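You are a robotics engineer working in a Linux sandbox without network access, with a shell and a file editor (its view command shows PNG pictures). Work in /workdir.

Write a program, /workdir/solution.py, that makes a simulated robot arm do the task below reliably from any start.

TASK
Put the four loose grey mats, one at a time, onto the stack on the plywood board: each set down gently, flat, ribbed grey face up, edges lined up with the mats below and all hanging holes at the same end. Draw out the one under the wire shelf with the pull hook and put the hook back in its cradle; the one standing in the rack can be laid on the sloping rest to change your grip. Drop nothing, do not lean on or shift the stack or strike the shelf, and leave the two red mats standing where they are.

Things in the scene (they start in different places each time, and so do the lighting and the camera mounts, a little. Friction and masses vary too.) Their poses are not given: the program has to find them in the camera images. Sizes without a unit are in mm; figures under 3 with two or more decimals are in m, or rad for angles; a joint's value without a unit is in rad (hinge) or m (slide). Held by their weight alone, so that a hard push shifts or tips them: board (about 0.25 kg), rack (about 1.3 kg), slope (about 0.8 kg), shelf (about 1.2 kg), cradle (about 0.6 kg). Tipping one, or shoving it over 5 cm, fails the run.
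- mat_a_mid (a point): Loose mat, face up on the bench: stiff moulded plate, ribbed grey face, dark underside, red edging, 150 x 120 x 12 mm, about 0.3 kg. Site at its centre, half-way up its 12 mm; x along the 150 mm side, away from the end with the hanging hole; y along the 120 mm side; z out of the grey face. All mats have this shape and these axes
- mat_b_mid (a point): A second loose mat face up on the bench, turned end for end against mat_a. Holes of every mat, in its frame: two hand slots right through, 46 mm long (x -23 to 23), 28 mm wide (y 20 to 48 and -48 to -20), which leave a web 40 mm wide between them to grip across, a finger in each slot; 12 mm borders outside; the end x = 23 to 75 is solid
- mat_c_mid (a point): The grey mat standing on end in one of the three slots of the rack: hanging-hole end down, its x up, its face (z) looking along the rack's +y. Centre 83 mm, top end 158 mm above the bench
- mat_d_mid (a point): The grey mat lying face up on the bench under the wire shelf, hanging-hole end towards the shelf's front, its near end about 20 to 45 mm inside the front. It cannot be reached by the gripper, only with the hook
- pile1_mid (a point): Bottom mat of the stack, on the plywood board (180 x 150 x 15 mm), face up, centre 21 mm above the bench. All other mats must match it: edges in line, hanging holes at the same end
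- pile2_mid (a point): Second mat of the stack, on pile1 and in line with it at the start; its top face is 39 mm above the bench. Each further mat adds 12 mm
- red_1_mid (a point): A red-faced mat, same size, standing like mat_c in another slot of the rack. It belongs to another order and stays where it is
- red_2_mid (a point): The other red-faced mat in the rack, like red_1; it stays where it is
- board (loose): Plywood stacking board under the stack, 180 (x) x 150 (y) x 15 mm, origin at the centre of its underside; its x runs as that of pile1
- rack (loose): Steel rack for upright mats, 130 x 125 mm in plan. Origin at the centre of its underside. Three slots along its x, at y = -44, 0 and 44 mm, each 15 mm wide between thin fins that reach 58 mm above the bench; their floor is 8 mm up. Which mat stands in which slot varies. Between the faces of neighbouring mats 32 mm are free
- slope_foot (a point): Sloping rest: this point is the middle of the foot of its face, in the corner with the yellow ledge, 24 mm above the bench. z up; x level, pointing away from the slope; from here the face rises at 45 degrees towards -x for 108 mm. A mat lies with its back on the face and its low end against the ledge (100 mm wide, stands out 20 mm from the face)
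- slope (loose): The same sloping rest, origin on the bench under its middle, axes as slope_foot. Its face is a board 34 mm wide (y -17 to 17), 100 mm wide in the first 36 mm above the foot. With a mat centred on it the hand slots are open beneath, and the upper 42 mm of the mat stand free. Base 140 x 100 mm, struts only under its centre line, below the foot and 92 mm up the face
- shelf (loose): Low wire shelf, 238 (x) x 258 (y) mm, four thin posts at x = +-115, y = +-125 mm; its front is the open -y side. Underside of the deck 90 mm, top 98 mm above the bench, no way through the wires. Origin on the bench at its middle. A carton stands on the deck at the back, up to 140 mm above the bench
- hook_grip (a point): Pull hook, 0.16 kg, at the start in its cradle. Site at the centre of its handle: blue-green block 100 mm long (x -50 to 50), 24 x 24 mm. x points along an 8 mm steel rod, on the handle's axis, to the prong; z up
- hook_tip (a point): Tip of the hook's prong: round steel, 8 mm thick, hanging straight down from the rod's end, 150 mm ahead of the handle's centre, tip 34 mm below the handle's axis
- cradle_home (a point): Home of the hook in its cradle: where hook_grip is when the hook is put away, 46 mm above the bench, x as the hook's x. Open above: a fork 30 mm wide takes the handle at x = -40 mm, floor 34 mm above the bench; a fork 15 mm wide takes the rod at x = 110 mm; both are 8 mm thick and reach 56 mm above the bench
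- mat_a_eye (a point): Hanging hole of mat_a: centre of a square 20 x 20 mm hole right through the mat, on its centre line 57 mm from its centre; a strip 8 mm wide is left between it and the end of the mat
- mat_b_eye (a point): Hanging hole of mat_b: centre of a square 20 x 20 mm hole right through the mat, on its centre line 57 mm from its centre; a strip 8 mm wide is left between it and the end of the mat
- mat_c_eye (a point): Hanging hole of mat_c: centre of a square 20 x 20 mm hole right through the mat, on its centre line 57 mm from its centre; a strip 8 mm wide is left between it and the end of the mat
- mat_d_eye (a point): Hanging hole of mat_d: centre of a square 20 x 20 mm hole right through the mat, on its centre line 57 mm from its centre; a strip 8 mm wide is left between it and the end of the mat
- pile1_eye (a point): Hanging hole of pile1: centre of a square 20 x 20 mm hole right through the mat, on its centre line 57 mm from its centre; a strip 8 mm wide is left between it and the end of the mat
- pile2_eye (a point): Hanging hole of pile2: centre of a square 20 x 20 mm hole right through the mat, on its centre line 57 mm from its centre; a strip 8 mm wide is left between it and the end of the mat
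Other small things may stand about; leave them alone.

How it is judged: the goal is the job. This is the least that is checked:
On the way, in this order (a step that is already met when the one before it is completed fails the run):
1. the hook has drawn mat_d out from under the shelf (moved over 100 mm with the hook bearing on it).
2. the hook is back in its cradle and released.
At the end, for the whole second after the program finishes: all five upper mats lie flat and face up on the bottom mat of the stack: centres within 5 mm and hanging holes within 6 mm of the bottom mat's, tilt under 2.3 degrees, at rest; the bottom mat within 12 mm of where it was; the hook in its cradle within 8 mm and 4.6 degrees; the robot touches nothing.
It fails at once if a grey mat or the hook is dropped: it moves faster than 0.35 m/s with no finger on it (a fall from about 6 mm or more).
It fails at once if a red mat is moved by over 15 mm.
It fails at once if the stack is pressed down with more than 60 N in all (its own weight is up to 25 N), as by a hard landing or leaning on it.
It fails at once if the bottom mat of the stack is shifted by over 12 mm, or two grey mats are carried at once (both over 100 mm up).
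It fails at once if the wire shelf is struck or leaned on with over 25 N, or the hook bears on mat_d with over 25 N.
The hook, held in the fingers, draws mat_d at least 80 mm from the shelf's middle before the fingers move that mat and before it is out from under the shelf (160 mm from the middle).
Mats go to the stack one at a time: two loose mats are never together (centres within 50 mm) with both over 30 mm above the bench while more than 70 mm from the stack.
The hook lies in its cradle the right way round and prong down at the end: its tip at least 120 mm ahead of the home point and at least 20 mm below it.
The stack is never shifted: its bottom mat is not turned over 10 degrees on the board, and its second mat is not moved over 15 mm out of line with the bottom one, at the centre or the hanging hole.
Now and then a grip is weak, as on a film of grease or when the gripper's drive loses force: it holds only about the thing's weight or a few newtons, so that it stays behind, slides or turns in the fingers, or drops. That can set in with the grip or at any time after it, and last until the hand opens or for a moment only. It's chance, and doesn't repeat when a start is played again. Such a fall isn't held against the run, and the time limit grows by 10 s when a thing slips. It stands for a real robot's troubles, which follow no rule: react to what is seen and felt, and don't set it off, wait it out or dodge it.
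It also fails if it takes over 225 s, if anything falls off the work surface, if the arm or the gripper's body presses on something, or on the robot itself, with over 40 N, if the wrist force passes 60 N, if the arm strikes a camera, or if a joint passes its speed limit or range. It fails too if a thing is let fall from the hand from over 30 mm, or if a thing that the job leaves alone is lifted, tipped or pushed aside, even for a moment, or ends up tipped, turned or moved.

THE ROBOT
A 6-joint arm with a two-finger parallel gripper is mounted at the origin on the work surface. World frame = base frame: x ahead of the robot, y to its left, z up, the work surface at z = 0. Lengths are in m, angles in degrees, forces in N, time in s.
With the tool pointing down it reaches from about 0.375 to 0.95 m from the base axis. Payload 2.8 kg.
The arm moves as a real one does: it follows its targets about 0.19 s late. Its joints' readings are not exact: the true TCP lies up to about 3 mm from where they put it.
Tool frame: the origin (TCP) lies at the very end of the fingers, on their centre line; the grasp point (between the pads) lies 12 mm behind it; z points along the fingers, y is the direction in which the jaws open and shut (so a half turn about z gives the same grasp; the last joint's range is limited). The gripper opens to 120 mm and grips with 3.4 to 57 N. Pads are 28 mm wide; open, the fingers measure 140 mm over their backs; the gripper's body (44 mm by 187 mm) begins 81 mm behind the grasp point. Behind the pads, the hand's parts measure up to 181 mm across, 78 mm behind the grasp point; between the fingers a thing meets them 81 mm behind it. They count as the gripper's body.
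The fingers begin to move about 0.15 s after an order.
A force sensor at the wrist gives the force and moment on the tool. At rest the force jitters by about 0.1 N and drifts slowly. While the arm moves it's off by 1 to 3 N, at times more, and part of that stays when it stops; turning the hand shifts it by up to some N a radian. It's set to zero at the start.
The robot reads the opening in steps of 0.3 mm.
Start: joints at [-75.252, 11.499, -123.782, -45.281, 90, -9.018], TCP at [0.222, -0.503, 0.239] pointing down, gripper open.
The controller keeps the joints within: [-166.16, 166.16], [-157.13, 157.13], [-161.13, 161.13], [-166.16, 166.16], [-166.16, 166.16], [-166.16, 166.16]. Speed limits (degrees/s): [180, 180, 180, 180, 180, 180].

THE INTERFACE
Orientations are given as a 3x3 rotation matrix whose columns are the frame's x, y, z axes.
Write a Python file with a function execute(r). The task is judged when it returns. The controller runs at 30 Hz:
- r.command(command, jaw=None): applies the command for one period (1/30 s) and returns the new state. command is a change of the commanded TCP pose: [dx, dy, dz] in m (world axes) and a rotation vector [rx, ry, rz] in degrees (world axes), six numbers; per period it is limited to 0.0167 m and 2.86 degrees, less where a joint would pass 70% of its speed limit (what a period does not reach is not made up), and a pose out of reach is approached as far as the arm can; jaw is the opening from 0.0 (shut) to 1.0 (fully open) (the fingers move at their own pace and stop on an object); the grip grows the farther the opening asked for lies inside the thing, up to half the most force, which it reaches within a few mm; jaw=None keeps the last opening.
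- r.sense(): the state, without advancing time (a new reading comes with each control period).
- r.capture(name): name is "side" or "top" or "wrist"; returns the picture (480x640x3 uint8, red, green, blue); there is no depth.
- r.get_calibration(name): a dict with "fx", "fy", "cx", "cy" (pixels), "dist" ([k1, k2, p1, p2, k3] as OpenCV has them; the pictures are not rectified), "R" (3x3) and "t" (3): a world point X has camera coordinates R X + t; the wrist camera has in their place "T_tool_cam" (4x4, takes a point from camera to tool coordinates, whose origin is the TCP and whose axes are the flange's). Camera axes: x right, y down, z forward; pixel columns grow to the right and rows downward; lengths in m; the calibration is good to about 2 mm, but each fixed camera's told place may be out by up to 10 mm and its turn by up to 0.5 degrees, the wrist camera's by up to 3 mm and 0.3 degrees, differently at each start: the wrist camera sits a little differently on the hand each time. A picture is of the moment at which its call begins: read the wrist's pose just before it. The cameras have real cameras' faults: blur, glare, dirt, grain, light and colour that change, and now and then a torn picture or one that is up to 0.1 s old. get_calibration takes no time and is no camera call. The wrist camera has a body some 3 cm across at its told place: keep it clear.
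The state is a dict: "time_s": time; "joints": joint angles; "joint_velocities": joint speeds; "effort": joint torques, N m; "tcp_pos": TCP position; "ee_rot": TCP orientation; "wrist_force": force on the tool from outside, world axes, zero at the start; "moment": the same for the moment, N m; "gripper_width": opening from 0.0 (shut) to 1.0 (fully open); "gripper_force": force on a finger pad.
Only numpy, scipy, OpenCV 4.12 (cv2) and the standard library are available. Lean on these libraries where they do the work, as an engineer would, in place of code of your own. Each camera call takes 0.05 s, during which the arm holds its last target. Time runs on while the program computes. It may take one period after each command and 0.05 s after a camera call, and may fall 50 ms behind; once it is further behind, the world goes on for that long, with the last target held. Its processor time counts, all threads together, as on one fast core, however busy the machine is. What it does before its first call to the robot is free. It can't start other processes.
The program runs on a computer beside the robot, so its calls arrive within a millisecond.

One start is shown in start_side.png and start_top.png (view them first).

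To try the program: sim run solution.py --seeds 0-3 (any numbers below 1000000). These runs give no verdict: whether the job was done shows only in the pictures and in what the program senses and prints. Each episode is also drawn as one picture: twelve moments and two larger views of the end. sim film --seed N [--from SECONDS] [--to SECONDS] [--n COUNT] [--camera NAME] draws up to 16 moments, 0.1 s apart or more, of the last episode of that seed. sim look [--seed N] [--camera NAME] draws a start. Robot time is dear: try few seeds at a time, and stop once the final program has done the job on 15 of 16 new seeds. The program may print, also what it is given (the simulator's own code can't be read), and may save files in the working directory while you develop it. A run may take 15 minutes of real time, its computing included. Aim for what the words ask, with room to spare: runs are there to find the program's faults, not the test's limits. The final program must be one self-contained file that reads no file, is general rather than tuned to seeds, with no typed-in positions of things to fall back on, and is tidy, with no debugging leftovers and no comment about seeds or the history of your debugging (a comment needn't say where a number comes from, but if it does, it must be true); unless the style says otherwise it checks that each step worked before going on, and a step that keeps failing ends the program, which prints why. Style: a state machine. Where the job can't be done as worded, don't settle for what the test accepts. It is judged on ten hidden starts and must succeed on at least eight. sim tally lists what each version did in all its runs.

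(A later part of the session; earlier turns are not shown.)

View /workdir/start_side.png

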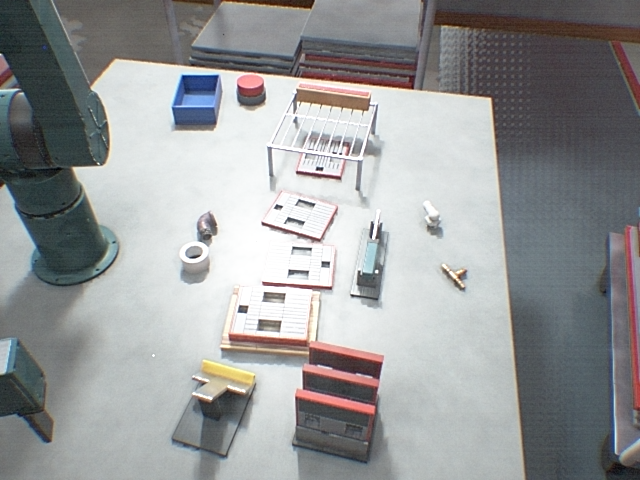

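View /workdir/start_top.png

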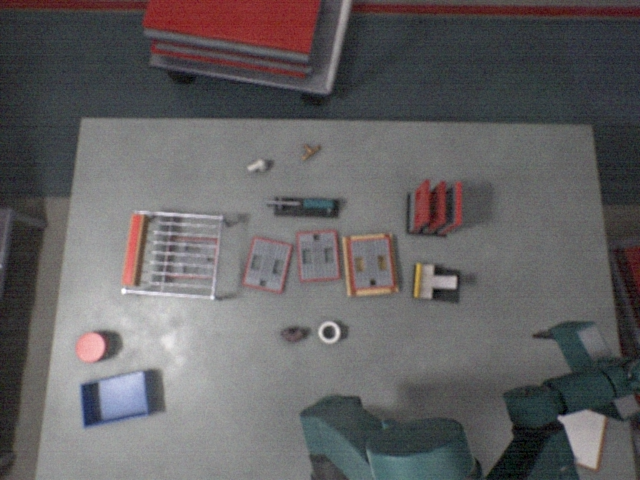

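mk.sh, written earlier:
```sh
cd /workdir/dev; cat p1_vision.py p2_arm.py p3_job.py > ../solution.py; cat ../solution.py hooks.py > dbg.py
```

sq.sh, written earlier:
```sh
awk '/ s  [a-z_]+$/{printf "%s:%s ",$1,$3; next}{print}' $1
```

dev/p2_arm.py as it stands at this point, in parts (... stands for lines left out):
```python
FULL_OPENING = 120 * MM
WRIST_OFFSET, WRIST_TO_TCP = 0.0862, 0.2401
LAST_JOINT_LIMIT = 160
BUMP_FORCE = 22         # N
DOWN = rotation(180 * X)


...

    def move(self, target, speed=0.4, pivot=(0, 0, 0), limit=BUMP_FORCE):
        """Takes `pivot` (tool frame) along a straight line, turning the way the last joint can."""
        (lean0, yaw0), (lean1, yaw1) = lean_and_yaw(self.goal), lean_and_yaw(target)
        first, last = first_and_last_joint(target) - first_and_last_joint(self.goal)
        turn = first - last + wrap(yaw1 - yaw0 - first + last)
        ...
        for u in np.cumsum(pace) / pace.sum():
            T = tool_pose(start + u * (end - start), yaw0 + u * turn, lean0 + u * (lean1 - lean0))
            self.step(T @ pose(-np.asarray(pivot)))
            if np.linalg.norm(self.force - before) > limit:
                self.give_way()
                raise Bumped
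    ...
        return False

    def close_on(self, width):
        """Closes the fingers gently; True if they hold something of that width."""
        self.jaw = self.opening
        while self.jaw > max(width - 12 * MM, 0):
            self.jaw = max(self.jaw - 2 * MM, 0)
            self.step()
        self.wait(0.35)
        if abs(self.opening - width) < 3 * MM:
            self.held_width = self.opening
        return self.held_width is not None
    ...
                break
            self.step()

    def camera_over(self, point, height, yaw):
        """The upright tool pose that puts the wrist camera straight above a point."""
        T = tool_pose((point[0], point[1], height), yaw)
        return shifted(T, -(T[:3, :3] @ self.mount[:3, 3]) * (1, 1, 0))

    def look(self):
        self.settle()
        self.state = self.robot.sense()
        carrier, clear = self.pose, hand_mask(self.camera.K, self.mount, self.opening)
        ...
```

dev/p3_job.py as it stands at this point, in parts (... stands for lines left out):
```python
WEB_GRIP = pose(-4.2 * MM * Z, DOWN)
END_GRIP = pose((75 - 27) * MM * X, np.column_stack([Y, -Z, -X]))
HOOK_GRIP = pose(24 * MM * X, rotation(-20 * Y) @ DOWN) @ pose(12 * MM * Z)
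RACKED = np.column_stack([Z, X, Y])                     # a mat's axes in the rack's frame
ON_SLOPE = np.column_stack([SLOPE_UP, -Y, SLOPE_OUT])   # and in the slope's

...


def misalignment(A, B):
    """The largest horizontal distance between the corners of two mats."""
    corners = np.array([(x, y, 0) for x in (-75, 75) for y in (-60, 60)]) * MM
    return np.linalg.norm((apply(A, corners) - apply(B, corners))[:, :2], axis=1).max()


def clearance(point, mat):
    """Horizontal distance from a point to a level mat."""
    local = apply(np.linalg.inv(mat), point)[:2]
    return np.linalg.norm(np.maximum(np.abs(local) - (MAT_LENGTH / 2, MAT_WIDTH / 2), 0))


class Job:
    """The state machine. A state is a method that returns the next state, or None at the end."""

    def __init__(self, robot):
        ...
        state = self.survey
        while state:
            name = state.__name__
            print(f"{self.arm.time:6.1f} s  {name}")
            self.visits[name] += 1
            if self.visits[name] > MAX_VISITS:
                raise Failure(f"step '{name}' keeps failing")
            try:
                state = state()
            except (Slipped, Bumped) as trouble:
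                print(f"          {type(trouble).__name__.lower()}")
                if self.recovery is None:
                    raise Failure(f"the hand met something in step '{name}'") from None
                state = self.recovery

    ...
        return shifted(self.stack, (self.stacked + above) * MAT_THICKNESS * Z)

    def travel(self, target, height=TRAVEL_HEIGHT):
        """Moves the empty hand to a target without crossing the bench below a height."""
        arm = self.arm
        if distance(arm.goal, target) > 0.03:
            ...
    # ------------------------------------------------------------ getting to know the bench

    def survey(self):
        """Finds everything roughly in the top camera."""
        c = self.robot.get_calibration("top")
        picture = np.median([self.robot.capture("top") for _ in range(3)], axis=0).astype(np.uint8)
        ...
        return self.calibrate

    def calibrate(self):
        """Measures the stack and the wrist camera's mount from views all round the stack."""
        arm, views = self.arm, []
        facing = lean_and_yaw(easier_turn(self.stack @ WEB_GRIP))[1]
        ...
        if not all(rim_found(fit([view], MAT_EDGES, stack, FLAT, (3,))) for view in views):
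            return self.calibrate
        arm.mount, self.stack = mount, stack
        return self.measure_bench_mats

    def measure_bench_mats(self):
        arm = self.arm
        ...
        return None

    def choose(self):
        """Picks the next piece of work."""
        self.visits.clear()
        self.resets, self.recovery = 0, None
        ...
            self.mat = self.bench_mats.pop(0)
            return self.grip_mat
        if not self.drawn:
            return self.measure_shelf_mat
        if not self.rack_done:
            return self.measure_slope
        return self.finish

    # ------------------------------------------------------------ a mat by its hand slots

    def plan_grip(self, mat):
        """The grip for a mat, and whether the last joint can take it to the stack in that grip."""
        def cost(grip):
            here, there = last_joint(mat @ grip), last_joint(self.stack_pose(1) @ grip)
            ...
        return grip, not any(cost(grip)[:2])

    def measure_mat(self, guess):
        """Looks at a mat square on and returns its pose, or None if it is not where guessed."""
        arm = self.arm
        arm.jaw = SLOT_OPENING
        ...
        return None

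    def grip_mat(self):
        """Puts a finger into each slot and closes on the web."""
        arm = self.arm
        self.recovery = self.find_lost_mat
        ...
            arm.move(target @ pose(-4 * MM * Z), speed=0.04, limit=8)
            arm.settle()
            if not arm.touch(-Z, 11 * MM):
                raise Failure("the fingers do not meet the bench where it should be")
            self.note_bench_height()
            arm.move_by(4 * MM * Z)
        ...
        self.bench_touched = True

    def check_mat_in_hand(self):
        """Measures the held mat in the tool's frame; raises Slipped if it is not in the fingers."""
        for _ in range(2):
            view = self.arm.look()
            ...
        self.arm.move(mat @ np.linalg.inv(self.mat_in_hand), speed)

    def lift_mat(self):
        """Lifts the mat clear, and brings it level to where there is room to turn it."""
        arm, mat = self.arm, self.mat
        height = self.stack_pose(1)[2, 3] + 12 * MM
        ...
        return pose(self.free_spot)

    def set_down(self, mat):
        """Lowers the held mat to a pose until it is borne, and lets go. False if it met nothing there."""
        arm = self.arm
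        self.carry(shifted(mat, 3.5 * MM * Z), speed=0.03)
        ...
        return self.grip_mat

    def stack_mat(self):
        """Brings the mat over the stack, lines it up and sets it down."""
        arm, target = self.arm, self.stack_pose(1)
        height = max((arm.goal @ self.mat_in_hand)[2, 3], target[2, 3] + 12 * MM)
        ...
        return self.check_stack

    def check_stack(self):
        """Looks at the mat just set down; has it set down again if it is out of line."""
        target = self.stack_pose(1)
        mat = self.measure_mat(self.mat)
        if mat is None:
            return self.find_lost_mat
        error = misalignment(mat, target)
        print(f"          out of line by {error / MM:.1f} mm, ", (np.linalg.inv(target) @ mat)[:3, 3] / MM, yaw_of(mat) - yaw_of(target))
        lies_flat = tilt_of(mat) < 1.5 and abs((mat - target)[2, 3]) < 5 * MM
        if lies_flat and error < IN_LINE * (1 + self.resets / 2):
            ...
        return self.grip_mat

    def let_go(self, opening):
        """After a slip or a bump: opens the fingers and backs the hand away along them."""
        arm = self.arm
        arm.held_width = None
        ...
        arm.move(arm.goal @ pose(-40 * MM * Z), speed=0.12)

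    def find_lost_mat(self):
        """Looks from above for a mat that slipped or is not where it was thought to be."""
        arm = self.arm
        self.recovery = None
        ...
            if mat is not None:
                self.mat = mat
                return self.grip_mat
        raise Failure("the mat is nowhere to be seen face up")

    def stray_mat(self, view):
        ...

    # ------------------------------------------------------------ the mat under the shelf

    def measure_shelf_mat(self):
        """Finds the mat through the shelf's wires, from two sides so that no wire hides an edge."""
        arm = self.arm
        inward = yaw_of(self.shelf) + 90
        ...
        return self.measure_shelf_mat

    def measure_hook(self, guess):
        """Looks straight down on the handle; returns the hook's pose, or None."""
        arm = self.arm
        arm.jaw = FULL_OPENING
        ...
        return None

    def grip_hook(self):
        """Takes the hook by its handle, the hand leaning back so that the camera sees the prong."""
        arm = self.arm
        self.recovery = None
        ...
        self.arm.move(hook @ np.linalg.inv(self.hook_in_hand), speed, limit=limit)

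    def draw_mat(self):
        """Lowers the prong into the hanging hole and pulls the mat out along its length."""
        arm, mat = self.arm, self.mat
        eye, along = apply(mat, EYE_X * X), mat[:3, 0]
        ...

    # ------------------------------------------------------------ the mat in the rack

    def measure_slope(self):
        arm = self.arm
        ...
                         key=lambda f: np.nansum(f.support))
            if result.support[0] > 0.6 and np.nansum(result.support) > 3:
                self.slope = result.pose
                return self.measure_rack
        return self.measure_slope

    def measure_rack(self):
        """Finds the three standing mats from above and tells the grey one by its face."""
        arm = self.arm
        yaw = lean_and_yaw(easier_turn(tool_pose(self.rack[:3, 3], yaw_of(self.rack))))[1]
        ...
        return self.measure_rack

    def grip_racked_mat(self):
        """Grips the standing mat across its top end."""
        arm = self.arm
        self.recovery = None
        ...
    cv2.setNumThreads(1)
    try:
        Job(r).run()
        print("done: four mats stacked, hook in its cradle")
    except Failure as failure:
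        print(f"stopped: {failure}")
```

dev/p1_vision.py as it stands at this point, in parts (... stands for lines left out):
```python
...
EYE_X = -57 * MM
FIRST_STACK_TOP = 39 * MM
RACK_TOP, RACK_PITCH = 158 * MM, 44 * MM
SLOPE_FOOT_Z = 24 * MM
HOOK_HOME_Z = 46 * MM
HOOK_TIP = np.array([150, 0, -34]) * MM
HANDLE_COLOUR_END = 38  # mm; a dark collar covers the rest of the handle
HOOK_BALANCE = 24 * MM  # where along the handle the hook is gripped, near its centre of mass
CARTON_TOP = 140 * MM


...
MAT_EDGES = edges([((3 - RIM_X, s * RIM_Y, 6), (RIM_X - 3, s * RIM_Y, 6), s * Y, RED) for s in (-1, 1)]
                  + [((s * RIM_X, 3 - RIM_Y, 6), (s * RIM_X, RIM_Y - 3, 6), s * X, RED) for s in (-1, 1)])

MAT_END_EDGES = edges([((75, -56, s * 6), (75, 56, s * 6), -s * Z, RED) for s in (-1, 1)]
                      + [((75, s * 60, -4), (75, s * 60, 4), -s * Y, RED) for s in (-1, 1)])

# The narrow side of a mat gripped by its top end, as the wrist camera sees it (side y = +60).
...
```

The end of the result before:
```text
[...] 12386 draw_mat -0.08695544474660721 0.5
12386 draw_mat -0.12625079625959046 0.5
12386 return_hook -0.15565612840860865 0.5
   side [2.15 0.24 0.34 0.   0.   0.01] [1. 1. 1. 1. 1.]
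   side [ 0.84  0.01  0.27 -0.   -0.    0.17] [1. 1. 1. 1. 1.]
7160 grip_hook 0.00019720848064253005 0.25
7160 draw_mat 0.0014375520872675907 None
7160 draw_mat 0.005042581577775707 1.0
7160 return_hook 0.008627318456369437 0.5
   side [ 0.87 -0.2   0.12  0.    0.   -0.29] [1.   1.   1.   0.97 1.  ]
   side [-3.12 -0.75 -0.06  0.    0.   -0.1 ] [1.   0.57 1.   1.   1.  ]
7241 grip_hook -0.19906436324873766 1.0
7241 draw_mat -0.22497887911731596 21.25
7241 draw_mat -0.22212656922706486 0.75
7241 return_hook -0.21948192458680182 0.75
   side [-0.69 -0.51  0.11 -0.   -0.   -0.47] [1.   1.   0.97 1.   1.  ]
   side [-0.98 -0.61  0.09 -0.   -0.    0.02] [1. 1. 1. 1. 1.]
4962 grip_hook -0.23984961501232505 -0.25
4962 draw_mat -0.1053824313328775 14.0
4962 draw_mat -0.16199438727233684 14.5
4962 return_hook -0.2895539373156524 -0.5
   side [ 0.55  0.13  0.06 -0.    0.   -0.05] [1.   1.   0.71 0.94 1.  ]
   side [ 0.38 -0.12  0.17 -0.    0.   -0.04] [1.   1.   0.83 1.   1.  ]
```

```bash
cd /workdir/dev; python3 - <<'E'
s=open('p2_arm.py').read()
s=s.replace('''            if np.linalg.norm(self.force - before) > limit:''','''            if min(np.linalg.norm(self.force - before), np.linalg.norm(self.force)) > limit:''')
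s=s.replace('''        (lean0, yaw0), (lean1, yaw1) =''','''        if abs(last_joint(target)) > LAST_JOINT_LIMIT + 5:
            raise Failure("a pose is beyond the last joint's range")
        (lean0, yaw0), (lean1, yaw1) =''')
s=s.replace('''        if abs(self.opening - width) < 3 * MM:''','''        if abs(self.opening - width) < 3 * MM and self.state["gripper_force"] > FIRM_GRIP:''')
s=s.replace('True if they hold something of that width','True if they hold something of that width firmly')
s=s.replace("BUMP_FORCE = 22         # N","BUMP_FORCE = 22         # N\nFIRM_GRIP = 12          # N")
s=s.replace('''def camera_over(self, point, height, yaw):
        """The upright tool pose that puts the wrist camera straight above a point."""
        T = tool_pose((point[0], point[1], height), yaw)
        return shifted(T, -(T[:3, :3] @ self.mount[:3, 3]) * (1, 1, 0))''','''def camera_over(self, point, height, yaw, ahead=0.0):
        """The upright tool pose that puts the wrist camera above a point, or so far ahead of it."""
        T = tool_pose((point[0], point[1], height), yaw)
        return T @ pose(ahead * X - self.mount[:3, 3] * (1, 1, 0))''')
s=s.replace('''    def look(self):
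        self.settle()''','''    def look(self, pause=0):
        """A wrist picture, taken at rest. A pause lets the last creep die away."""
        self.settle()
        if pause:
            self.wait(pause)''')
open('p2_arm.py','w').write(s)
E
cat > p3_job.py <<'E'


# ---------------------------------------------------------------- the job

WEB, HANDLE = 40 * MM, 24 * MM
SLOT_OPENING, HANDLE_OPENING, END_OPENING = 56 * MM, 50 * MM, 34 * MM
LOOK_HEIGHT = 102 * MM          # of the TCP over a mat's underside
TRAVEL_HEIGHT = 100 * MM        # clears what stands between the stack and the shelf
HIGH = 210 * MM                 # clears the rack and the carton too
HOOK_CARRY_Z = 82 * MM          # of the handle's axis: the prong passes over the cradle
SHELF_DEPTH = 45 * MM           # the most the mat's near end lies inside the shelf's front
MAT_CLEAR = SHELF_DEPTH + MAT_LENGTH + 23 * MM      # moved this far, the mat is clear of the shelf
MAT_REACHABLE = SHELF_DEPTH + MAT_LENGTH / 2 + 40 * MM      # and this far, the hand can get at its slots
IN_LINE = 2.4 * MM              # a mat further out of line is set down again
MAX_VISITS = 6                  # of one state for one mat

# The tool in the frame of the thing it grips.
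WEB_GRIP = pose(-4.2 * MM * Z, DOWN)
END_GRIP = pose(48 * MM * X, np.column_stack([Y, -Z, -X]))
HOOK_GRIP = pose(HOOK_BALANCE * X, rotation(-20 * Y) @ DOWN) @ pose(12 * MM * Z)
# A mat's axes in the rack's frame and in the slope's.
RACKED = np.column_stack([Z, X, Y])
ON_SLOPE = np.column_stack([SLOPE_UP, -Y, SLOPE_OUT])
# The hook standing on the bench on its prong and the heel of its handle.
HOOK_ON_BENCH = pose(17.4 * MM * Z, rotation(-6.3 * Y))


def levelled(T, z=None):
    return level_pose(*T[:2, 3], T[2, 3] if z is None else z, yaw_of(T))


def tilt_of(T):
    return angle_between(T[:3, 2], Z)


def misalignment(A, B):
    """The largest horizontal distance between the corners of two mats."""
    corners = np.array([(x, y, 0) for x in (-1, 1) for y in (-1, 1)]) * (MAT_LENGTH, MAT_WIDTH, 0) / 2
    return np.linalg.norm((apply(A, corners) - apply(B, corners))[:, :2], axis=1).max()


def clearance(point, mat):
    """Horizontal distance from a point to a level mat."""
    local = apply(np.linalg.inv(mat), point)[:2]
    return np.linalg.norm(np.maximum(np.abs(local) - (MAT_LENGTH / 2, MAT_WIDTH / 2), 0))


def in_reach(T):
    return 0.375 < np.hypot(*T[:2, 3]) < 0.95 and T[0, 3] > 0.3


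def turned_towards(T, axis, direction):
    """T or its half turn, whichever has the given axis pointing more along a direction."""
    return T if T[:2, axis] @ direction[:2] > 0 else T @ HALF_TURN


def easier_yaw(T, offset=0):
    """The tool yaw along T's x (plus an offset), or against it, that suits the last joint."""
    return lean_and_yaw(easier_turn(tool_pose(T[:3, 3], yaw_of(T) + offset)))[1]


def find_level_mat(view, guess):
    """The level, face-up mat near a rough guess and at its height, or None."""
    face = guess[:3, 3] + MAT_THICKNESS / 2 * Z
    for rough in search(view, mat_pattern, face, 0.04, 2 * MM, yaw_of(guess) + np.arange(-15, 16, 3), count=2):
        result = fit([view], MAT_EDGES, levelled(rough, guess[2, 3]), UPRIGHT)
        if rim_found(result) and abs((result.pose - guess)[2, 3]) < 8 * MM:
            T = right_way_round(view, result.pose)
            if T is not None:
                return levelled(T, guess[2, 3])
    return None


class Job:
    """The state machine. A state is a method that returns the next state, or None at the end."""

    def __init__(self, robot):
        self.robot, self.arm = robot, Arm(robot)
        self.visits = Counter()
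        self.recovery = None        # the state that deals with a slip or a bump just now
        # Poses on the bench, rough after the survey and measured closely before use.
        self.stack = self.top_mat = self.shelf = self.rack = self.ledge = self.slope = None
        self.hook = self.hook_home = self.shelf_mat = self.free_spot = None
        self.bench_mats = []        # loose mats still waiting on the bench
        self.mat = None             # the mat being worked on, where last seen
        self.held = None            # the pose, in the tool's frame, of the thing in the fingers
        self.way_out = np.zeros(3)  # how far the mat must yet slide to be clear of the shelf
        self.aim = np.zeros(3)      # makes up for where earlier mats came to lie
        self.stacked = self.resets = 0
        self.bench_touched = self.drawn = self.unracked = False

    def run(self):
        state = self.survey
        while state:
            name = state.__name__
            print(f"{self.arm.time:6.1f} s  {name}")
            self.visits[name] += 1
            if self.visits[name] > MAX_VISITS:
                raise Failure(f"step '{name}' keeps failing")
            try:
                state = state()
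            except (Slipped, Bumped) as trouble:
                print(f"          {type(trouble).__name__.lower()}")
                if self.recovery is None:
                    raise Failure(f"the hand met something in step '{name}'") from None
                state = self.recovery

    def choose(self):
        """Picks the next piece of work."""
        self.visits.clear()
        self.resets, self.recovery = 0, None
        if self.bench_mats:
            # A mat that needs a change of grip waits until the other has made room.
            self.bench_mats.sort(key=lambda T: (not self.plan_grip(T)[1], distance(T, self.stack)))
            self.mat = self.bench_mats.pop(0)
            return self.grip_mat
        if not self.drawn:
            return self.measure_shelf_mat
        if not self.unracked:
            return self.measure_slope
        return self.finish

    def finish(self):
        self.arm.rise_to(HIGH)
        self.arm.settle()

    # ------------------------------------------------------------ shared moves

    @property
    def next_place(self):
        """Where the next mat belongs."""
        return shifted(self.stack, (self.stacked + 1) * MAT_THICKNESS * Z)

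    @property
    def carried(self):
        """Where the thing in the fingers is being taken."""
        return self.arm.goal @ self.held

    def carry(self, target, speed=0.25, **options):
        self.arm.move(target @ np.linalg.inv(self.held), speed, **options)

    def travel(self, target, height=TRAVEL_HEIGHT):
        """Moves the empty hand to a target without crossing the bench below a height."""
        arm = self.arm
        if distance(arm.goal, target) > 0.03:
            arm.rise_to(height)
            arm.move(shifted(target, max(0, height - target[2, 3]) * Z))
        if not np.allclose(arm.goal, target, atol=1e-4):
            arm.move(target)

    def let_go(self, opening):
        """After a slip or a bump: opens the fingers and backs the hand away along them."""
        arm = self.arm
        self.recovery = arm.held_width = None
        arm.wait(0.3)
        arm.open_to(opening)
        arm.move(arm.goal @ pose(-35 * MM * Z), speed=0.08)

    # ------------------------------------------------------------ getting to know the bench

    def survey(self):
        """Finds everything roughly in the top camera."""
        c = self.robot.get_calibration("top")
        picture = np.median([self.robot.capture("top") for _ in range(3)], axis=0).astype(np.uint8)
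        view = View(Camera(c), picture, np.linalg.inv(pose(c["t"], c["R"])))
        taken = []

        def find(pattern, height, room, count=1):
            found = search(view, pattern, (0.55, 0, height), 0.68, 4 * MM, range(0, 180, 6), count,
                           lambda T: in_reach(T) and all(distance(T, B) > d for B, d in taken))
            taken.extend((T, room) for T in found)
            return found

        found = [find(board_pattern, FIRST_STACK_TOP, 0.1), find(rack_pattern, RACK_TOP, 0.13),
                 find(carton_pattern, CARTON_TOP, 0.24), find(handle_pattern, HOOK_HOME_Z + HANDLE / 2, 0.06),
                 find(ledge_pattern, LEDGE_TOP, 0.08), find(mat_pattern, MAT_THICKNESS, 0.1, count=2)]
        if [len(f) for f in found] != [1, 1, 1, 1, 1, 2]:
            return self.survey
        (stack,), (self.rack,), (carton,), (hook,), (self.ledge,), mats = found
        self.stack = levelled(stack, FIRST_STACK_TOP - MAT_THICKNESS / 2)
        self.bench_mats = [levelled(T, MAT_THICKNESS / 2) for T in mats]
        self.shelf = levelled(turned_towards(carton, 1, (carton - stack)[:3, 3]), 0) @ pose(-CARTON_Y * Y)
        self.hook = levelled(turned_towards(hook, 0, self.shelf[:3, 1]), HOOK_HOME_Z)
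        # Where the two loose mats lie there will be room to turn one; keep that spot off the cradle.
        spot = (mats[0] + mats[1])[:3, 3] / 2
        aside = (spot - hook[:3, 3]) @ hook[:3, 1]
        self.free_spot = pose(spot + np.sign(aside) * max(0, 0.16 - abs(aside)) * hook[:3, 1])
        return self.calibrate

    def calibrate(self):
        """Measures the stack and the wrist camera's mount from views all round the stack."""
        arm, views = self.arm, []
        for turn, height in ((-80, 0.21), (0, 0.15), (80, 0.14)):
            arm.move(tool_pose((*self.stack[:2, 3], height), easier_yaw(self.stack) + turn))
            views.append(arm.look(pause=0.3))
        rough = find_level_mat(views[0], self.stack)
        if rough is None:
            return self.calibrate
        mount, stack = calibrate_mount(views, rough)
        for view in views:
            view.mount = mount
        if (np.linalg.norm((mount - arm.mount)[:3, 3]) > 10 * MM
                or not all(rim_found(fit([view], MAT_EDGES, stack, FLAT, (3,))) for view in views)):
            return self.calibrate
        arm.mount = mount
        self.stack = self.top_mat = stack
        return self.measure_bench_mats

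    def measure_bench_mats(self):
        """Tells which way round the two loose mats lie."""
        arm = self.arm
        between = np.mean(self.bench_mats, axis=0)[:3, 3]
        height = 0.17 + 0.02 * self.visits["measure_bench_mats"]
        self.travel(arm.camera_over(between, height, easier_yaw(self.bench_mats[0]), ahead=0.05))
        view = arm.look()
        mats = [find_level_mat(view, T) for T in self.bench_mats]
        if any(T is None for T in mats):
            return self.measure_bench_mats
        self.bench_mats = mats
        return self.choose

    # ------------------------------------------------------------ a mat by its hand slots

    def plan_grip(self, mat):
        """The grip for a mat, and whether the last joint can take it to the stack in that grip."""
        def cost(grip):
            here, there = last_joint(mat @ grip), last_joint(self.next_place @ grip)
            return abs(here) > LAST_JOINT_LIMIT, abs(there) > LAST_JOINT_LIMIT, abs(here) + abs(here - there)

        grip = min((WEB_GRIP, WEB_GRIP @ HALF_TURN), key=cost)
        return grip, not any(cost(grip)[:2])

    def measure_mat(self, guess, grip=None, pause=0):
        """Looks at a mat square on and returns its pose, or None if it is not where guessed."""
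        arm = self.arm
        arm.jaw = SLOT_OPENING
        grip = self.plan_grip(guess)[0] if grip is None else grip
        for further in (0, 25 * MM):
            self.travel(guess @ grip @ pose(-(LOOK_HEIGHT + further) * Z))
            view = arm.look(pause)
            result = fit([view], MAT_EDGES, guess, FREE, (16, 7, 3))
            if rim_found(result, 0.4, sides=4):
                if tilt_of(result.pose) < 1.5:
                    result = fit([view], MAT_EDGES, levelled(result.pose), UPRIGHT, (3,))
                mat = right_way_round(view, result.pose)
                if mat is not None:
                    return mat
        return None

    def grip_mat(self):
        """Puts a finger into each slot and closes on the web."""
        arm = self.arm
        self.recovery = self.find_lost_mat
        mat = self.measure_mat(self.mat)
        if mat is None:
            return self.find_lost_mat
        on_bench = tilt_of(mat) < 1.5 and mat[2, 3] < MAT_THICKNESS
        self.mat = levelled(mat, MAT_THICKNESS / 2) if on_bench else mat
        target = self.mat @ self.plan_grip(self.mat)[0]
        arm.move(target @ pose(-17 * MM * Z))
        arm.settle(2 * MM)
        if on_bench and not self.bench_touched:
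            arm.move(target @ pose(-4 * MM * Z), speed=0.04, limit=8)
            self.touch_bench()
        arm.move(target, speed=0.03, limit=8)
        arm.wait(0.1)
        if not arm.close_on(WEB):
            self.let_go(SLOT_OPENING)
            return self.grip_mat
        self.held = np.linalg.inv(arm.pose) @ self.mat
        return self.lift_mat

    def touch_bench(self):
        """Feels for the bench, to part the arm's height error from that of the camera's mount."""
        arm = self.arm
        arm.settle()
        if not arm.touch(-Z, 11 * MM):
            raise Failure("the fingers do not meet the bench where it should be")
        error = -arm.pose[2, 3]
        arm.height_error += error
        arm.goal = shifted(arm.goal, error * Z)
        arm.mount = pose(error * Z) @ arm.mount
        self.bench_touched = True
        arm.move_by(4 * MM * Z)
        arm.wait(0.25)

    def check_mat_in_hand(self):
        """Measures the held mat in the tool's frame; raises Slipped if it is not in the fingers."""
        for _ in range(2):
            view = self.arm.look()
            result = fit([view], MAT_EDGES, view.carrier @ self.held, FREE, (24, 10, 5, 3))
            held = np.linalg.inv(view.carrier) @ result.pose
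            if rim_found(result, 0.4) and abs(held[2, 3]) < 10 * MM and angle_between(held[:3, 2], -Z) < 20:
                self.held = held
                return
        raise Slipped

    def lift_mat(self):
        """Lifts the mat clear, and brings it level to where there is room to turn it."""
        arm, direct = self.arm, self.plan_grip(self.mat)[1]
        if self.way_out.any():
            arm.move_by(5 * MM * Z, speed=0.05)
            arm.move_by(self.way_out, speed=0.1)
            self.mat, self.way_out = shifted(self.mat, self.way_out), np.zeros(3)
        arm.move_by(15 * MM * Z, speed=0.06)
        gripped = self.held
        self.check_mat_in_hand()
        if (self.held - gripped)[2, 3] > 2.5 * MM or angle_between(self.held[:3, 2], gripped[:3, 2]) > 3:
            print("          the mat gives in the fingers")
            arm.touch(-Z, 20 * MM, speed=0.012)
            self.let_go(SLOT_OPENING)
            return self.grip_mat

        mat = self.carried
        height = max(mat[2, 3], self.next_place[2, 3] + 12 * MM) + 45 * MM * np.sin(np.radians(tilt_of(mat)))
        turning = not direct or abs(wrap(yaw_of(mat) - yaw_of(self.stack))) > 25
        spot = self.free_spot if turning else mat
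        if direct and distance(mat, self.rack) < 0.25 and distance(mat, self.stack) > 0.1:
            spot = shifted(mat, 35 * MM * unit((mat - self.rack)[:3, 3] * (1, 1, 0)))
        in_the_open = not self.bench_mats and distance(mat, self.free_spot) < 0.13 and tilt_of(mat) < 3
        if direct or not in_the_open:
            arm.move_by((height - mat[2, 3]) * Z, speed=0.15)
        if turning or tilt_of(mat) > 3:
            above = level_pose(*spot[:2, 3], self.carried[2, 3], yaw_of(mat))
            if spot is self.free_spot:
                self.carry(self.turned_to(above, last_joint(arm.goal)))
            if direct:
                self.carry(self.turned_to(above, last_joint(self.next_place @ np.linalg.inv(self.held))))
        return self.stack_mat if direct else self.turn_mat

    def turned_to(self, mat, joint):
        """A level pose for the held mat, turned so that the last joint stands at an angle."""
        now = last_joint(mat @ np.linalg.inv(self.held))
        return level_pose(*mat[:3, 3], yaw_of(mat) + now - joint)

    def set_down(self, mat):
        """Lowers the held mat to a pose until it is borne, and lets go."""
        arm = self.arm
        self.carry(shifted(mat, 3.5 * MM * Z), speed=0.03, limit=8)
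        arm.settle(0.7 * MM)
        if not arm.touch(-Z, 8 * MM):
            raise Slipped
        self.mat = arm.pose @ self.held
        arm.open_to(SLOT_OPENING)
        arm.move_by(20 * MM * Z, speed=0.07)

    def turn_mat(self):
        """Lays the mat down askew, so that the last joint can reach the grip the other way round."""
        self.carry(self.turned_to(levelled(self.carried), np.copysign(50, last_joint(self.arm.goal))))
        self.check_mat_in_hand()
        self.set_down(levelled(self.carried, MAT_THICKNESS / 2))
        return self.grip_mat

    def stack_mat(self):
        """Brings the mat over the stack, lines it up and sets it down."""
        target = shifted(self.next_place, self.aim)
        height = max(self.carried[2, 3], target[2, 3] + 12 * MM)
        self.carry(levelled(target, height))
        if height > target[2, 3] + 20 * MM:
            self.carry(shifted(target, 12 * MM * Z), speed=0.15)
        self.check_mat_in_hand()
        self.set_down(target)
        return self.check_stack

    def check_stack(self):
        """Looks at the mat just set down; has it set down again if it is out of line."""
        target = self.next_place
        grip = turned_towards(self.mat @ WEB_GRIP, 0, self.arm.goal[:3, 0])
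        mat = self.measure_mat(self.mat, np.linalg.inv(self.mat) @ grip, pause=0.2)
        if mat is None:
            return self.find_lost_mat
        error, offset = misalignment(mat, target), (mat - target)[:3, 3]
        print(f"          out of line by {error / MM:.1f} mm")
        if error < 4 * MM:
            self.aim = np.clip(self.aim - 0.7 * offset * (1, 1, 0), -3 * MM, 3 * MM)
        if tilt_of(mat) < 1.5 and abs(offset[2]) < 5 * MM and error < IN_LINE + min(self.resets, 2) * 0.6 * MM:
            self.stacked += 1
            self.top_mat = levelled(mat, target[2, 3])
            return self.choose
        self.mat = mat
        self.resets += 1
        return self.grip_mat

    def find_lost_mat(self):
        """Looks from above for a mat that slipped or is not where it was thought to be."""
        arm = self.arm
        last = arm.pose
        self.let_go(min(SLOT_OPENING, arm.opening + 40 * MM))
        arm.rise_to(HIGH)
        arm.jaw = FULL_OPENING
        for place in (last, self.mat, self.stack, self.free_spot):
            bearing = np.degrees(np.arctan2(place[1, 3], place[0, 3]))
            arm.move(tool_pose((*place[:2, 3], 0.28), bearing))
            mat = self.stray_mat(arm.look())
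            if mat is not None:
                self.mat = mat
                return self.grip_mat if clearance(mat[:3, 3], self.stack) < 40 * MM else self.remeasure_stack
        if self.drawn and self.stacked == 3:
            return self.measure_rack
        raise Failure("the mat is nowhere to be seen face up")

    def stray_mat(self, view):
        """The face-up mat in the view that is none of those whose place is known, or None."""
        known = self.bench_mats + [self.top_mat]
        level = [shifted(T, -MAT_THICKNESS / 2 * Z)
                 for z in (MAT_THICKNESS, self.next_place[2, 3] + MAT_THICKNESS / 2)
                 for T in search(view, mat_pattern, (*view.carrier[:2, 3], z), 0.2, 3 * MM, range(0, 180, 5), 3)]
        best, best_support = None, 0
        for rough in list(rim_candidates(view)) + level:
            result = fit([view], MAT_EDGES, rough, FREE)
            T = right_way_round(view, result.pose) if rim_found(result) else None
            if (T is None or tilt_of(T) > 55 or not 0 < T[2, 3] < 0.13
                    or any(misalignment(T, B) < 0.02 and abs((T - B)[2, 3]) < 6 * MM for B in known)
                    or (not self.drawn and distance(T, self.shelf) < 0.1)):
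                continue
            if np.nansum(result.support) > best_support:
                best, best_support = T, np.nansum(result.support)
        return best

    def remeasure_stack(self):
        """A falling mat may have nudged the stack: follows it if so."""
        if distance(self.mat, self.stack) < 0.25:
            self.arm.rise_to(HIGH)
            top = self.measure_mat(self.top_mat, pause=0.2)
            if top is not None and misalignment(top, self.top_mat) > 1.5 * MM:
                top = levelled(top, self.top_mat[2, 3])
                self.stack, self.top_mat = top @ np.linalg.inv(self.top_mat) @ self.stack, top
        return self.grip_mat

    # ------------------------------------------------------------ the mat under the shelf

    def measure_shelf_mat(self):
        """Finds the mat through the shelf's wires, from two sides so that no wire hides an edge."""
        arm = self.arm
        self.recovery = None
        inward = yaw_of(self.shelf) + 90
        if self.shelf_mat is None:
            guess, radius = level_pose(*apply(self.shelf, -20 * MM * Y)[:2], MAT_THICKNESS / 2, inward), 0.06
        else:
            guess, radius = self.shelf_mat @ pose(-0.08 * X), 0.14
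        arm.jaw = FULL_OPENING
        views, swing = [], 0.01 + 0.008 * self.visits["measure_shelf_mat"]
        for side in (-1, 1):
            over = apply(guess, side * swing * Y)
            self.travel(arm.camera_over(over, 0.13 + radius, inward, ahead=radius / 2), 0.17)
            views.append(arm.look())
        for view in views:
            for rough in search(view, mat_pattern, guess[:3, 3] + MAT_THICKNESS / 2 * Z, radius, 2 * MM,
                                inward + np.arange(-18, 19, 3)):
                result = fit(views, MAT_EDGES, levelled(rough, guess[2, 3]), UPRIGHT, (6, 4, 3))
                if rim_found(result, 0.3) and result.support[NEAR_END] > 0.3:
                    self.mat = levelled(result.pose, guess[2, 3])
                    self.shelf_mat = self.mat if self.shelf_mat is None else self.shelf_mat
                    return self.check_draw if self.drawn_by(self.mat) > MAT_REACHABLE else self.grip_hook
        return self.measure_shelf_mat

    def drawn_by(self, mat):
        return (self.shelf_mat - mat)[:3, 3] @ self.shelf_mat[:3, 0]

    def measure_hook(self):
        """Looks straight down on the handle; returns the hook's pose, or None."""
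        arm, hook = self.arm, self.hook
        arm.jaw = FULL_OPENING
        for attempt in range(4):
            self.travel(arm.camera_over(hook[:3, 3], 0.15 + 0.015 * attempt, yaw_of(hook), ahead=0.05), 0.14)
            view = arm.look()
            fits = [fit([view], HANDLE_EDGES, levelled(rough @ pose(6 * MM * X), 0) @ lying, FLAT)
                    for lying in [pose(HOOK_HOME_Z * Z)] + [HOOK_ON_BENCH] * (self.hook_home is not None)
                    for rough in search(view, handle_pattern, (*hook[:2, 3], lying[2, 3] + HANDLE / 2), 0.04,
                                        1.5 * MM, yaw_of(hook) + np.arange(-15, 16, 3))]
            if not fits:
                continue
            result = max(fits, key=lambda f: np.nansum(f.support) + 2 * self.in_cradle(f.pose))
            hook = result.pose
            rod = view.patch(hook, LIGHT, range(60, 100, 2), np.arange(-8, 9), 0).mean(axis=1)
            off_axis = abs(apply(np.linalg.inv(hook), view.place[:3, 3])[1])
            if np.all(result.support[:3] > 0.4) and off_axis < 18 * MM and np.ptp(rod) > 0.06:
                return hook
        return None

    def in_cradle(self, hook):
        home = self.hook_home
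        return (home is not None and np.linalg.norm((hook - home)[:3, 3]) < 5 * MM
                and abs(wrap(yaw_of(hook) - yaw_of(home))) < 3)

    def grip_hook(self):
        """Takes the hook by its handle, the hand leaning back so that the camera sees the prong."""
        arm = self.arm
        self.recovery = None
        hook = self.measure_hook()
        if hook is None:
            return self.grip_hook if self.hook_home is None else self.find_lost_hook
        self.hook = hook
        self.hook_home = hook if self.hook_home is None else self.hook_home
        arm.jaw = HANDLE_OPENING
        self.recovery = self.find_lost_hook
        arm.move(shifted(hook @ HOOK_GRIP, 40 * MM * Z))
        arm.settle()
        arm.move(hook @ HOOK_GRIP, speed=0.07, limit=10)
        arm.settle()
        if not arm.close_on(HANDLE):
            self.let_go(HANDLE_OPENING)
            return self.grip_hook
        self.held = np.linalg.inv(HOOK_GRIP)
        if not self.in_cradle(hook):
            return self.return_hook
        arm.move_by((HOOK_CARRY_Z - HOOK_HOME_Z) * Z, speed=0.06)
        return self.draw_mat if self.hook_is_firm() else self.return_hook

    def hook_is_firm(self, over_bare_bench=True):
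        """Measures the held hook in the tool's frame; False if it has moved in the fingers."""
        nominal = np.linalg.inv(HOOK_GRIP)
        for _ in range(2):
            view = self.arm.look()
            slide = hook_slide(view, view.carrier @ nominal)
            if slide is None:
                continue
            pitch = hook_pitch(view, view.carrier @ nominal, slide) if over_bare_bench else None
            if abs(slide) < 2.5 and abs(pitch or 0) < 2:
                return True
        if slide is None:
            raise Slipped
        print("          the hook has moved in the fingers")
        self.held = pitched(nominal, slide, pitch or 0)
        return False

    def draw_mat(self):
        """Lowers the prong into the hanging hole and pulls the mat out along its length."""
        arm, mat = self.arm, self.mat
        along = mat[:3, 0]
        engaged = levelled(mat @ pose(EYE_X * X), 4.5 * MM) @ pose(-HOOK_TIP)
        pull = MAT_CLEAR - self.drawn_by(mat)
        while clearance(apply(engaged, -(pull + 50 * MM) * X), self.stack) < 22 * MM:
            pull -= 2 * MM
        self.carry(levelled(shifted(engaged, -min(pull, 0.17) * along), HOOK_CARRY_Z))
        if not self.hook_is_firm(over_bare_bench=pull > 0.1):
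            return self.return_hook
        self.carry(shifted(engaged, 18 * MM * Z - min(pull, 0.09) * along))
        self.carry(shifted(engaged, 18 * MM * Z), speed=0.15, limit=10)
        if not self.hook_is_firm(over_bare_bench=False):
            return self.return_hook
        self.carry(shifted(engaged, 11 * MM * Z), speed=0.04)
        arm.settle(1 * MM)
        if arm.touch(-Z, 11 * MM, force=1.5, speed=0.012) and apply(self.carried, HOOK_TIP)[2] > 8 * MM:
            print("          the prong has missed the hole")
            return self.return_hook
        arm.move_by(-pull * along, speed=0.08, limit=14)
        self.mat = shifted(mat, -(pull - 6 * MM) * along)
        arm.wait(0.2)
        arm.move_by(5 * MM * along, speed=0.03)
        return self.return_hook

    def return_hook(self):
        """Lifts the prong clear of the mat, backs it out of the shelf, and lowers the hook into its cradle."""
        arm, home = self.arm, self.hook_home
        tip = apply(self.carried, HOOK_TIP)
        if tip[2] < 24 * MM:
            arm.move_by((24 * MM - tip[2]) * Z, speed=0.03)
        inside = apply(np.linalg.inv(self.shelf_mat), tip)[0] + MAT_LENGTH / 2 + SHELF_DEPTH + 20 * MM
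        if inside > 0:
            arm.move_by(-inside * self.shelf_mat[:3, 0], speed=0.15)
        self.carry(levelled(self.carried, HOOK_CARRY_Z), speed=0.15)
        self.carry(levelled(home, HOOK_CARRY_Z))
        if not self.hook_is_firm():
            self.carry(levelled(home, HOOK_CARRY_Z))
            arm.settle()
        self.carry(shifted(home, 12 * MM * Z), speed=0.05, limit=10)
        arm.settle()
        arm.touch(-Z, 8 * MM, force=5, speed=0.02) or arm.touch(-Z, 9 * MM)
        arm.open_to(HANDLE_OPENING)
        arm.move_by(45 * MM * Z, speed=0.12)
        self.hook = home
        return self.check_cradle

    def check_cradle(self):
        self.recovery = None
        hook = self.measure_hook()
        if hook is None:
            return self.find_lost_hook
        self.hook = hook
        if not self.in_cradle(hook):
            return self.grip_hook
        return self.check_draw if self.drawn_by(self.mat) > MAT_REACHABLE else self.measure_shelf_mat

    def check_draw(self):
        """Sees whether the mat has come out far enough for the hand."""
        mat = self.measure_mat(self.mat)
        if mat is None or self.drawn_by(mat) < MAT_REACHABLE:
            return self.measure_shelf_mat
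        self.mat, self.drawn = mat, True
        if self.drawn_by(mat) < MAT_CLEAR - 10 * MM:
            self.way_out = (self.drawn_by(mat) - MAT_CLEAR) * self.shelf_mat[:3, 0]
        return self.grip_mat

    def find_lost_hook(self):
        """Looks from above for the hook after it has left the fingers."""
        arm = self.arm
        last = arm.pose
        self.let_go(HANDLE_OPENING)
        arm.jaw = FULL_OPENING
        for place in (last, self.hook_home):
            self.travel(arm.camera_over(place[:3, 3], 0.24, yaw_of(self.hook_home), ahead=0.06), 0.15)
            for rough in search(arm.look(), handle_pattern, (*place[:2, 3], 40 * MM), 0.14, 2.5 * MM,
                                range(0, 180, 5)):
                self.hook = turned_towards(rough, 0, self.hook_home[:3, 0])
                return self.check_cradle if distance(rough, self.hook_home) < 15 * MM else self.grip_hook
        raise Failure("the hook is nowhere to be seen")

    # ------------------------------------------------------------ the mat in the rack

    def measure_slope(self):
        arm = self.arm
        arm.jaw = FULL_OPENING
        height = 0.175 + 0.015 * self.visits["measure_slope"]
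        self.travel(arm.camera_over(self.ledge[:3, 3], height, easier_yaw(self.ledge, 90), ahead=0.015), 0.175)
        view = arm.look()
        for rough in search(view, ledge_pattern, self.ledge[:3, 3], 0.04, 1.5 * MM,
                            yaw_of(self.ledge) + np.arange(-15, 16, 3)):
            result = max((fit([view], SLOPE_EDGES, levelled(T, SLOPE_FOOT_Z) @ pose(-9 * MM * X), FLAT)
                          for T in (rough, rough @ HALF_TURN)), key=lambda f: np.nansum(f.support))
            if result.support[0] > 0.6 and np.nansum(result.support) > 2.8:
                self.slope = result.pose
                return self.measure_rack
        return self.measure_slope

    def measure_rack(self):
        """Finds the three standing mats from above and tells the grey one by its face."""
        arm = self.arm
        arm.jaw = FULL_OPENING
        height, yaw = 0.25 + 0.015 * self.visits["measure_rack"], easier_yaw(self.rack)
        self.travel(arm.camera_over(self.rack[:3, 3], height, yaw, ahead=0.025), HIGH)
        for rough in search(arm.look(), rack_pattern, self.rack[:3, 3], 0.04, 2 * MM,
                            yaw_of(self.rack) + np.arange(-14, 15, 2)):
            facing = turned_towards(rough, 1, (self.stack - rough)[:3, 3])
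            for rack in (facing, facing @ HALF_TURN):
                swing = rack @ pose(orientation=rotation(-27 * X)) @ np.linalg.inv(rack)
                arm.move(swing @ arm.camera_over(rack[:3, 3], height, yaw, ahead=0.025))
                view = arm.look()
                mats = [rack @ pose((0, slot * RACK_PITCH, -MAT_LENGTH / 2), RACKED) for slot in (-1, 0, 1)]
                redness = [np.median(view.patch(T, RED, range(48, 62, 2), range(-42, 43, 3), 6)) for T in mats]
                grey, second, _ = np.argsort(redness)
                if redness[second] > 0.08 and redness[grey] < redness[second] / 2:
                    self.rack, self.mat = rack, mats[grey]
                    return self.grip_racked_mat
        return self.measure_rack

    def grip_racked_mat(self):
        """Grips the standing mat across its top end."""
        arm = self.arm
        self.recovery = None
        arm.jaw = 2 * END_OPENING
        arm.move(arm.camera_over(self.mat[:3, 3], 0.23, easier_yaw(self.rack), ahead=0.02))
        result = fit([arm.look()], MAT_END_EDGES, self.mat, (1, 2, 3), (12, 6, 3))
        if not (np.all(result.support[:2] > 0.4) and np.nansum(result.support[2:]) > 0.5):
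            return self.measure_rack
        self.mat = result.pose
        target = easier_turn(self.mat @ END_GRIP)
        arm.jaw = END_OPENING
        self.recovery = self.leave_rack
        arm.move(shifted(target, 37 * MM * Z))
        arm.settle()
        arm.move(target, speed=0.07, limit=8)
        arm.settle()
        if not arm.close_on(MAT_THICKNESS):
            return self.leave_rack
        self.held = np.linalg.inv(target) @ self.mat
        return self.lift_from_rack

    def leave_rack(self):
        """The mat has stayed in its slot, or has dropped back into it."""
        self.let_go(END_OPENING)
        self.arm.rise_to(HIGH)
        return self.grip_racked_mat

    def end_grip_is_firm(self):
        """Measures the mat held by its end; False if it has moved in the fingers."""
        flip = np.eye(4) if self.held[0, 1] > 0 else pose(orientation=rotation(180 * X))
        for _ in range(2):
            view = self.arm.look()
            expected = view.carrier @ self.held @ flip
            result = fit([view], MAT_SIDE_EDGES, expected, (0, 1, 2, 5), (20, 8, 3))
            found = np.sum(result.support > 0.5) >= 4
            change = np.linalg.inv(expected) @ result.pose
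            if found and abs(change[0, 3]) < 6 * MM and abs(yaw_of(change)) < 2:
                return True
        if found:
            self.held = np.linalg.inv(view.carrier) @ result.pose @ flip
        print("          the mat gives in the fingers")
        return False

    def lift_from_rack(self):
        """Lifts the mat out of its slot and takes it sideways from between its neighbours."""
        arm = self.arm
        arm.move_by(30 * MM * Z, speed=0.07, limit=14)
        if not self.end_grip_is_firm():
            arm.touch(-Z, 32 * MM, force=2.5, speed=0.015)
            return self.leave_rack
        arm.move_by(90 * MM * Z, speed=0.15, limit=14)
        self.recovery = self.find_lost_mat
        self.unracked = True
        sideways = self.mat[:3, 1] * np.sign(self.mat[:3, 1] @ (self.slope - self.mat)[:3, 3])
        arm.move_by((MAT_WIDTH + 12 * MM) * sideways, speed=0.2)
        return self.lay_on_slope

    def lay_on_slope(self):
        """Tips the mat back and lets it down on the sloping rest, first on the face, then on the ledge."""
        arm, slope = self.arm, self.slope
        up, out = slope[:3, :3] @ SLOPE_UP, slope[:3, :3] @ SLOPE_OUT
        resting = slope @ pose(MAT_LENGTH / 2 * SLOPE_UP + MAT_THICKNESS / 2 * SLOPE_OUT, ON_SLOPE)
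        self.carry(pose((*slope[:2, 3], self.carried[2, 3]), slope[:3, :3] @ np.column_stack([Z, -Y, X])))
        self.carry(shifted(resting, 14 * MM * out + 26 * MM * up), 0.2,
                   pivot=apply(self.held, -MAT_LENGTH / 2 * X))
        margin = 5 * MM if self.end_grip_is_firm() else 14 * MM
        self.carry(shifted(resting, 3 * MM * out + margin * up), speed=0.05, limit=8)
        arm.settle()
        if not (arm.touch(-out, 10 * MM, force=1.5) and arm.touch(-up, 2 * margin + 3 * MM, force=1.8)):
            print("          the slope is not felt where expected")
        self.mat = resting
        arm.open_to(END_OPENING)
        arm.move_by(45 * MM * up, speed=0.12)
        arm.rise_to(0.19)
        return self.grip_mat


def execute(r):
    cv2.setNumThreads(1)
    try:
        Job(r).run()
        print("done: four mats stacked, hook in its cradle")
    except Failure as failure:
        print(f"stopped: {failure}")
E
python3 - <<'E'
s=open('/workdir/dev/p1_vision.py').read()
s=s.replace("CARTON_TOP = 140 * MM","CARTON_TOP, CARTON_Y = 140 * MM, 105 * MM    # its y in the shelf's frame").replace("SLOPE_FOOT_Z = 24 * MM","SLOPE_FOOT_Z, LEDGE_TOP = 24 * MM, 35 * MM")
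s=s.replace("\nMAT_END_EDGES","NEAR_END = 2    # the edge of MAT_EDGES at the hanging hole\n\nMAT_END_EDGES",1)
open('/workdir/dev/p1_vision.py','w').write(s)
E
sh mk.sh; cd ..; time sim run dev/dbg.py --seeds 4,7,8,9 > dev/out.txt; sh dev/sq.sh dev/out.txt
```

```text
seed 4: ran (120.41 s, 1.16 s of it while the program computed)
  peaks (forces smoothed over 0.04 s; joint_speed as a share of its limit): {'wrist_N': 8.49, 'joint_speed': 0.6}
  printed:
0.0:survey 0.0:calibrate 9.0:measure_bench_mats 10.8:choose 10.8:grip_mat 16.6:lift_mat 17.7:stack_mat 22.6:check_stack               out of line by 1.1 mm
23.8:choose 23.8:grip_mat 27.6:lift_mat 28.8:turn_mat 32.6:grip_mat 38.3:lift_mat 42.0:stack_mat 46.3:check_stack               out of line by 0.7 mm
47.5:choose 47.5:measure_shelf_mat 50.5:grip_hook 56.5:draw_mat 65.2:return_hook 71.6:check_cradle 72.9:check_draw 74.5:grip_mat 77.6:lift_mat 80.9:stack_mat 85.2:check_stack               out of line by 0.2 mm
86.5:choose 86.5:measure_slope 88.0:measure_rack 90.8:grip_racked_mat 94.8:lift_from_rack 97.8:lay_on_slope 104.7:grip_mat 109.8:lift_mat 112.2:stack_mat 117.0:check_stack               out of line by 0.3 mm
118.3:choose 118.3:finish     done: four mats stacked, hook in its cradle
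    LOG 3171 mount [ 0.93 -0.49 -1.82] h 0.35509795102250247
seed 7: ran (128.44 s, 1.19 s of it while the program computed)
  peaks (forces smoothed over 0.04 s; joint_speed as a share of its limit): {'wrist_N': 8.43, 'joint_speed': 0.59}
  printed:
0.0:survey 0.0:calibrate 9.0:measure_bench_mats 11.0:choose 11.0:grip_mat 16.9:lift_mat 18.0:stack_mat 21.9:check_stack               out of line by 1.3 mm
23.2:choose 23.2:grip_mat 28.8:grip_mat 32.2:lift_mat 33.5:turn_mat 37.7:grip_mat 43.4:lift_mat 46.7:stack_mat 50.7:check_stack               out of line by 0.6 mm
52.0:choose 52.0:measure_shelf_mat 54.9:grip_hook 62.0:draw_mat 71.0:return_hook 77.8:check_cradle 80.3:check_draw 82.0:grip_mat 85.2:lift_mat 88.8:stack_mat 93.2:check_stack               out of line by 0.4 mm
94.4:choose 94.4:measure_slope 96.0:measure_rack 98.8:grip_racked_mat 102.8:lift_from_rack 105.7:lay_on_slope 112.7:grip_mat 117.8:lift_mat 120.2:stack_mat 125.1:check_stack               out of line by 0.4 mm
126.4:choose 126.4:finish     done: four mats stacked, hook in its cradle
    LOG 2149 mount [ 1.57 -0.09  1.44] h 0.37257561061433514
seed 8: ran (60.83 s, 1.28 s of it while the program computed)
  peaks (forces smoothed over 0.04 s; joint_speed as a share of its limit): {'wrist_N': 8.37, 'joint_speed': 0.56}
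  printed:
0.0:survey 0.0:calibrate 8.9:measure_bench_mats 11.1:choose 11.1:grip_mat 17.0:lift_mat               the mat gives in the fingers
20.7:grip_mat 24.1:lift_mat               the mat gives in the fingers
27.9:grip_mat 31.4:lift_mat               the mat gives in the fingers
35.4:grip_mat 38.8:lift_mat               slipped
39.4:find_lost_mat 42.8:remeasure_stack 44.7:grip_mat 48.5:lift_mat               the mat gives in the fingers
52.3:grip_mat 55.8:lift_mat               the mat gives in the fingers
59.5:grip_mat     stopped: step 'grip_mat' keeps failing
    LOG 3722 mount [2.7  0.71 1.4 ] h 0.3732676033834058
seed 9: ran (134.57 s, 1.28 s of it while the program computed)
  peaks (forces smoothed over 0.04 s; joint_speed as a share of its limit): {'wrist_N': 8.48, 'joint_speed': 0.59}
  printed:
0.0:survey 0.0:calibrate 9.1:measure_bench_mats 11.1:choose 11.1:grip_mat 17.0:lift_mat 18.2:stack_mat 22.1:check_stack               out of line by 1.5 mm
23.3:choose 23.3:grip_mat 27.5:lift_mat 31.5:stack_mat 37.0:check_stack               out of line by 0.6 mm
38.3:choose 38.3:measure_shelf_mat 43.4:grip_hook 50.0:grip_hook 55.6:draw_mat 64.2:return_hook 70.5:check_cradle 72.0:check_draw 73.6:grip_mat 76.9:lift_mat               the mat gives in the fingers
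80.5:grip_mat 83.8:lift_mat 86.9:stack_mat 92.0:check_stack               out of line by 0.6 mm
93.3:choose 93.3:measure_slope 94.7:measure_rack 97.5:grip_racked_mat 101.5:lift_from_rack 104.5:lay_on_slope 111.5:grip_mat 116.6:lift_mat               the mat gives in the fingers
120.4:grip_mat 123.9:lift_mat 126.5:stack_mat 131.2:check_stack               out of line by 0.1 mm
132.5:choose 132.5:finish     done: four mats stacked, hook in its cradle
    LOG 9648 mount [ 1.65 -1.83  1.41] h 0.3474275337068261
seed 4 drawn, picture: /workdir/pics/film_33_4.png
seed 7 drawn, picture: /workdir/pics/film_33_7.png
seed 8 drawn, picture: /workdir/pics/film_33_8.png
seed 9 drawn, picture: /workdir/pics/film_33_9.png
4 run

real	4m49.053s
user	0m0.055s
sys	0m0.012s
```

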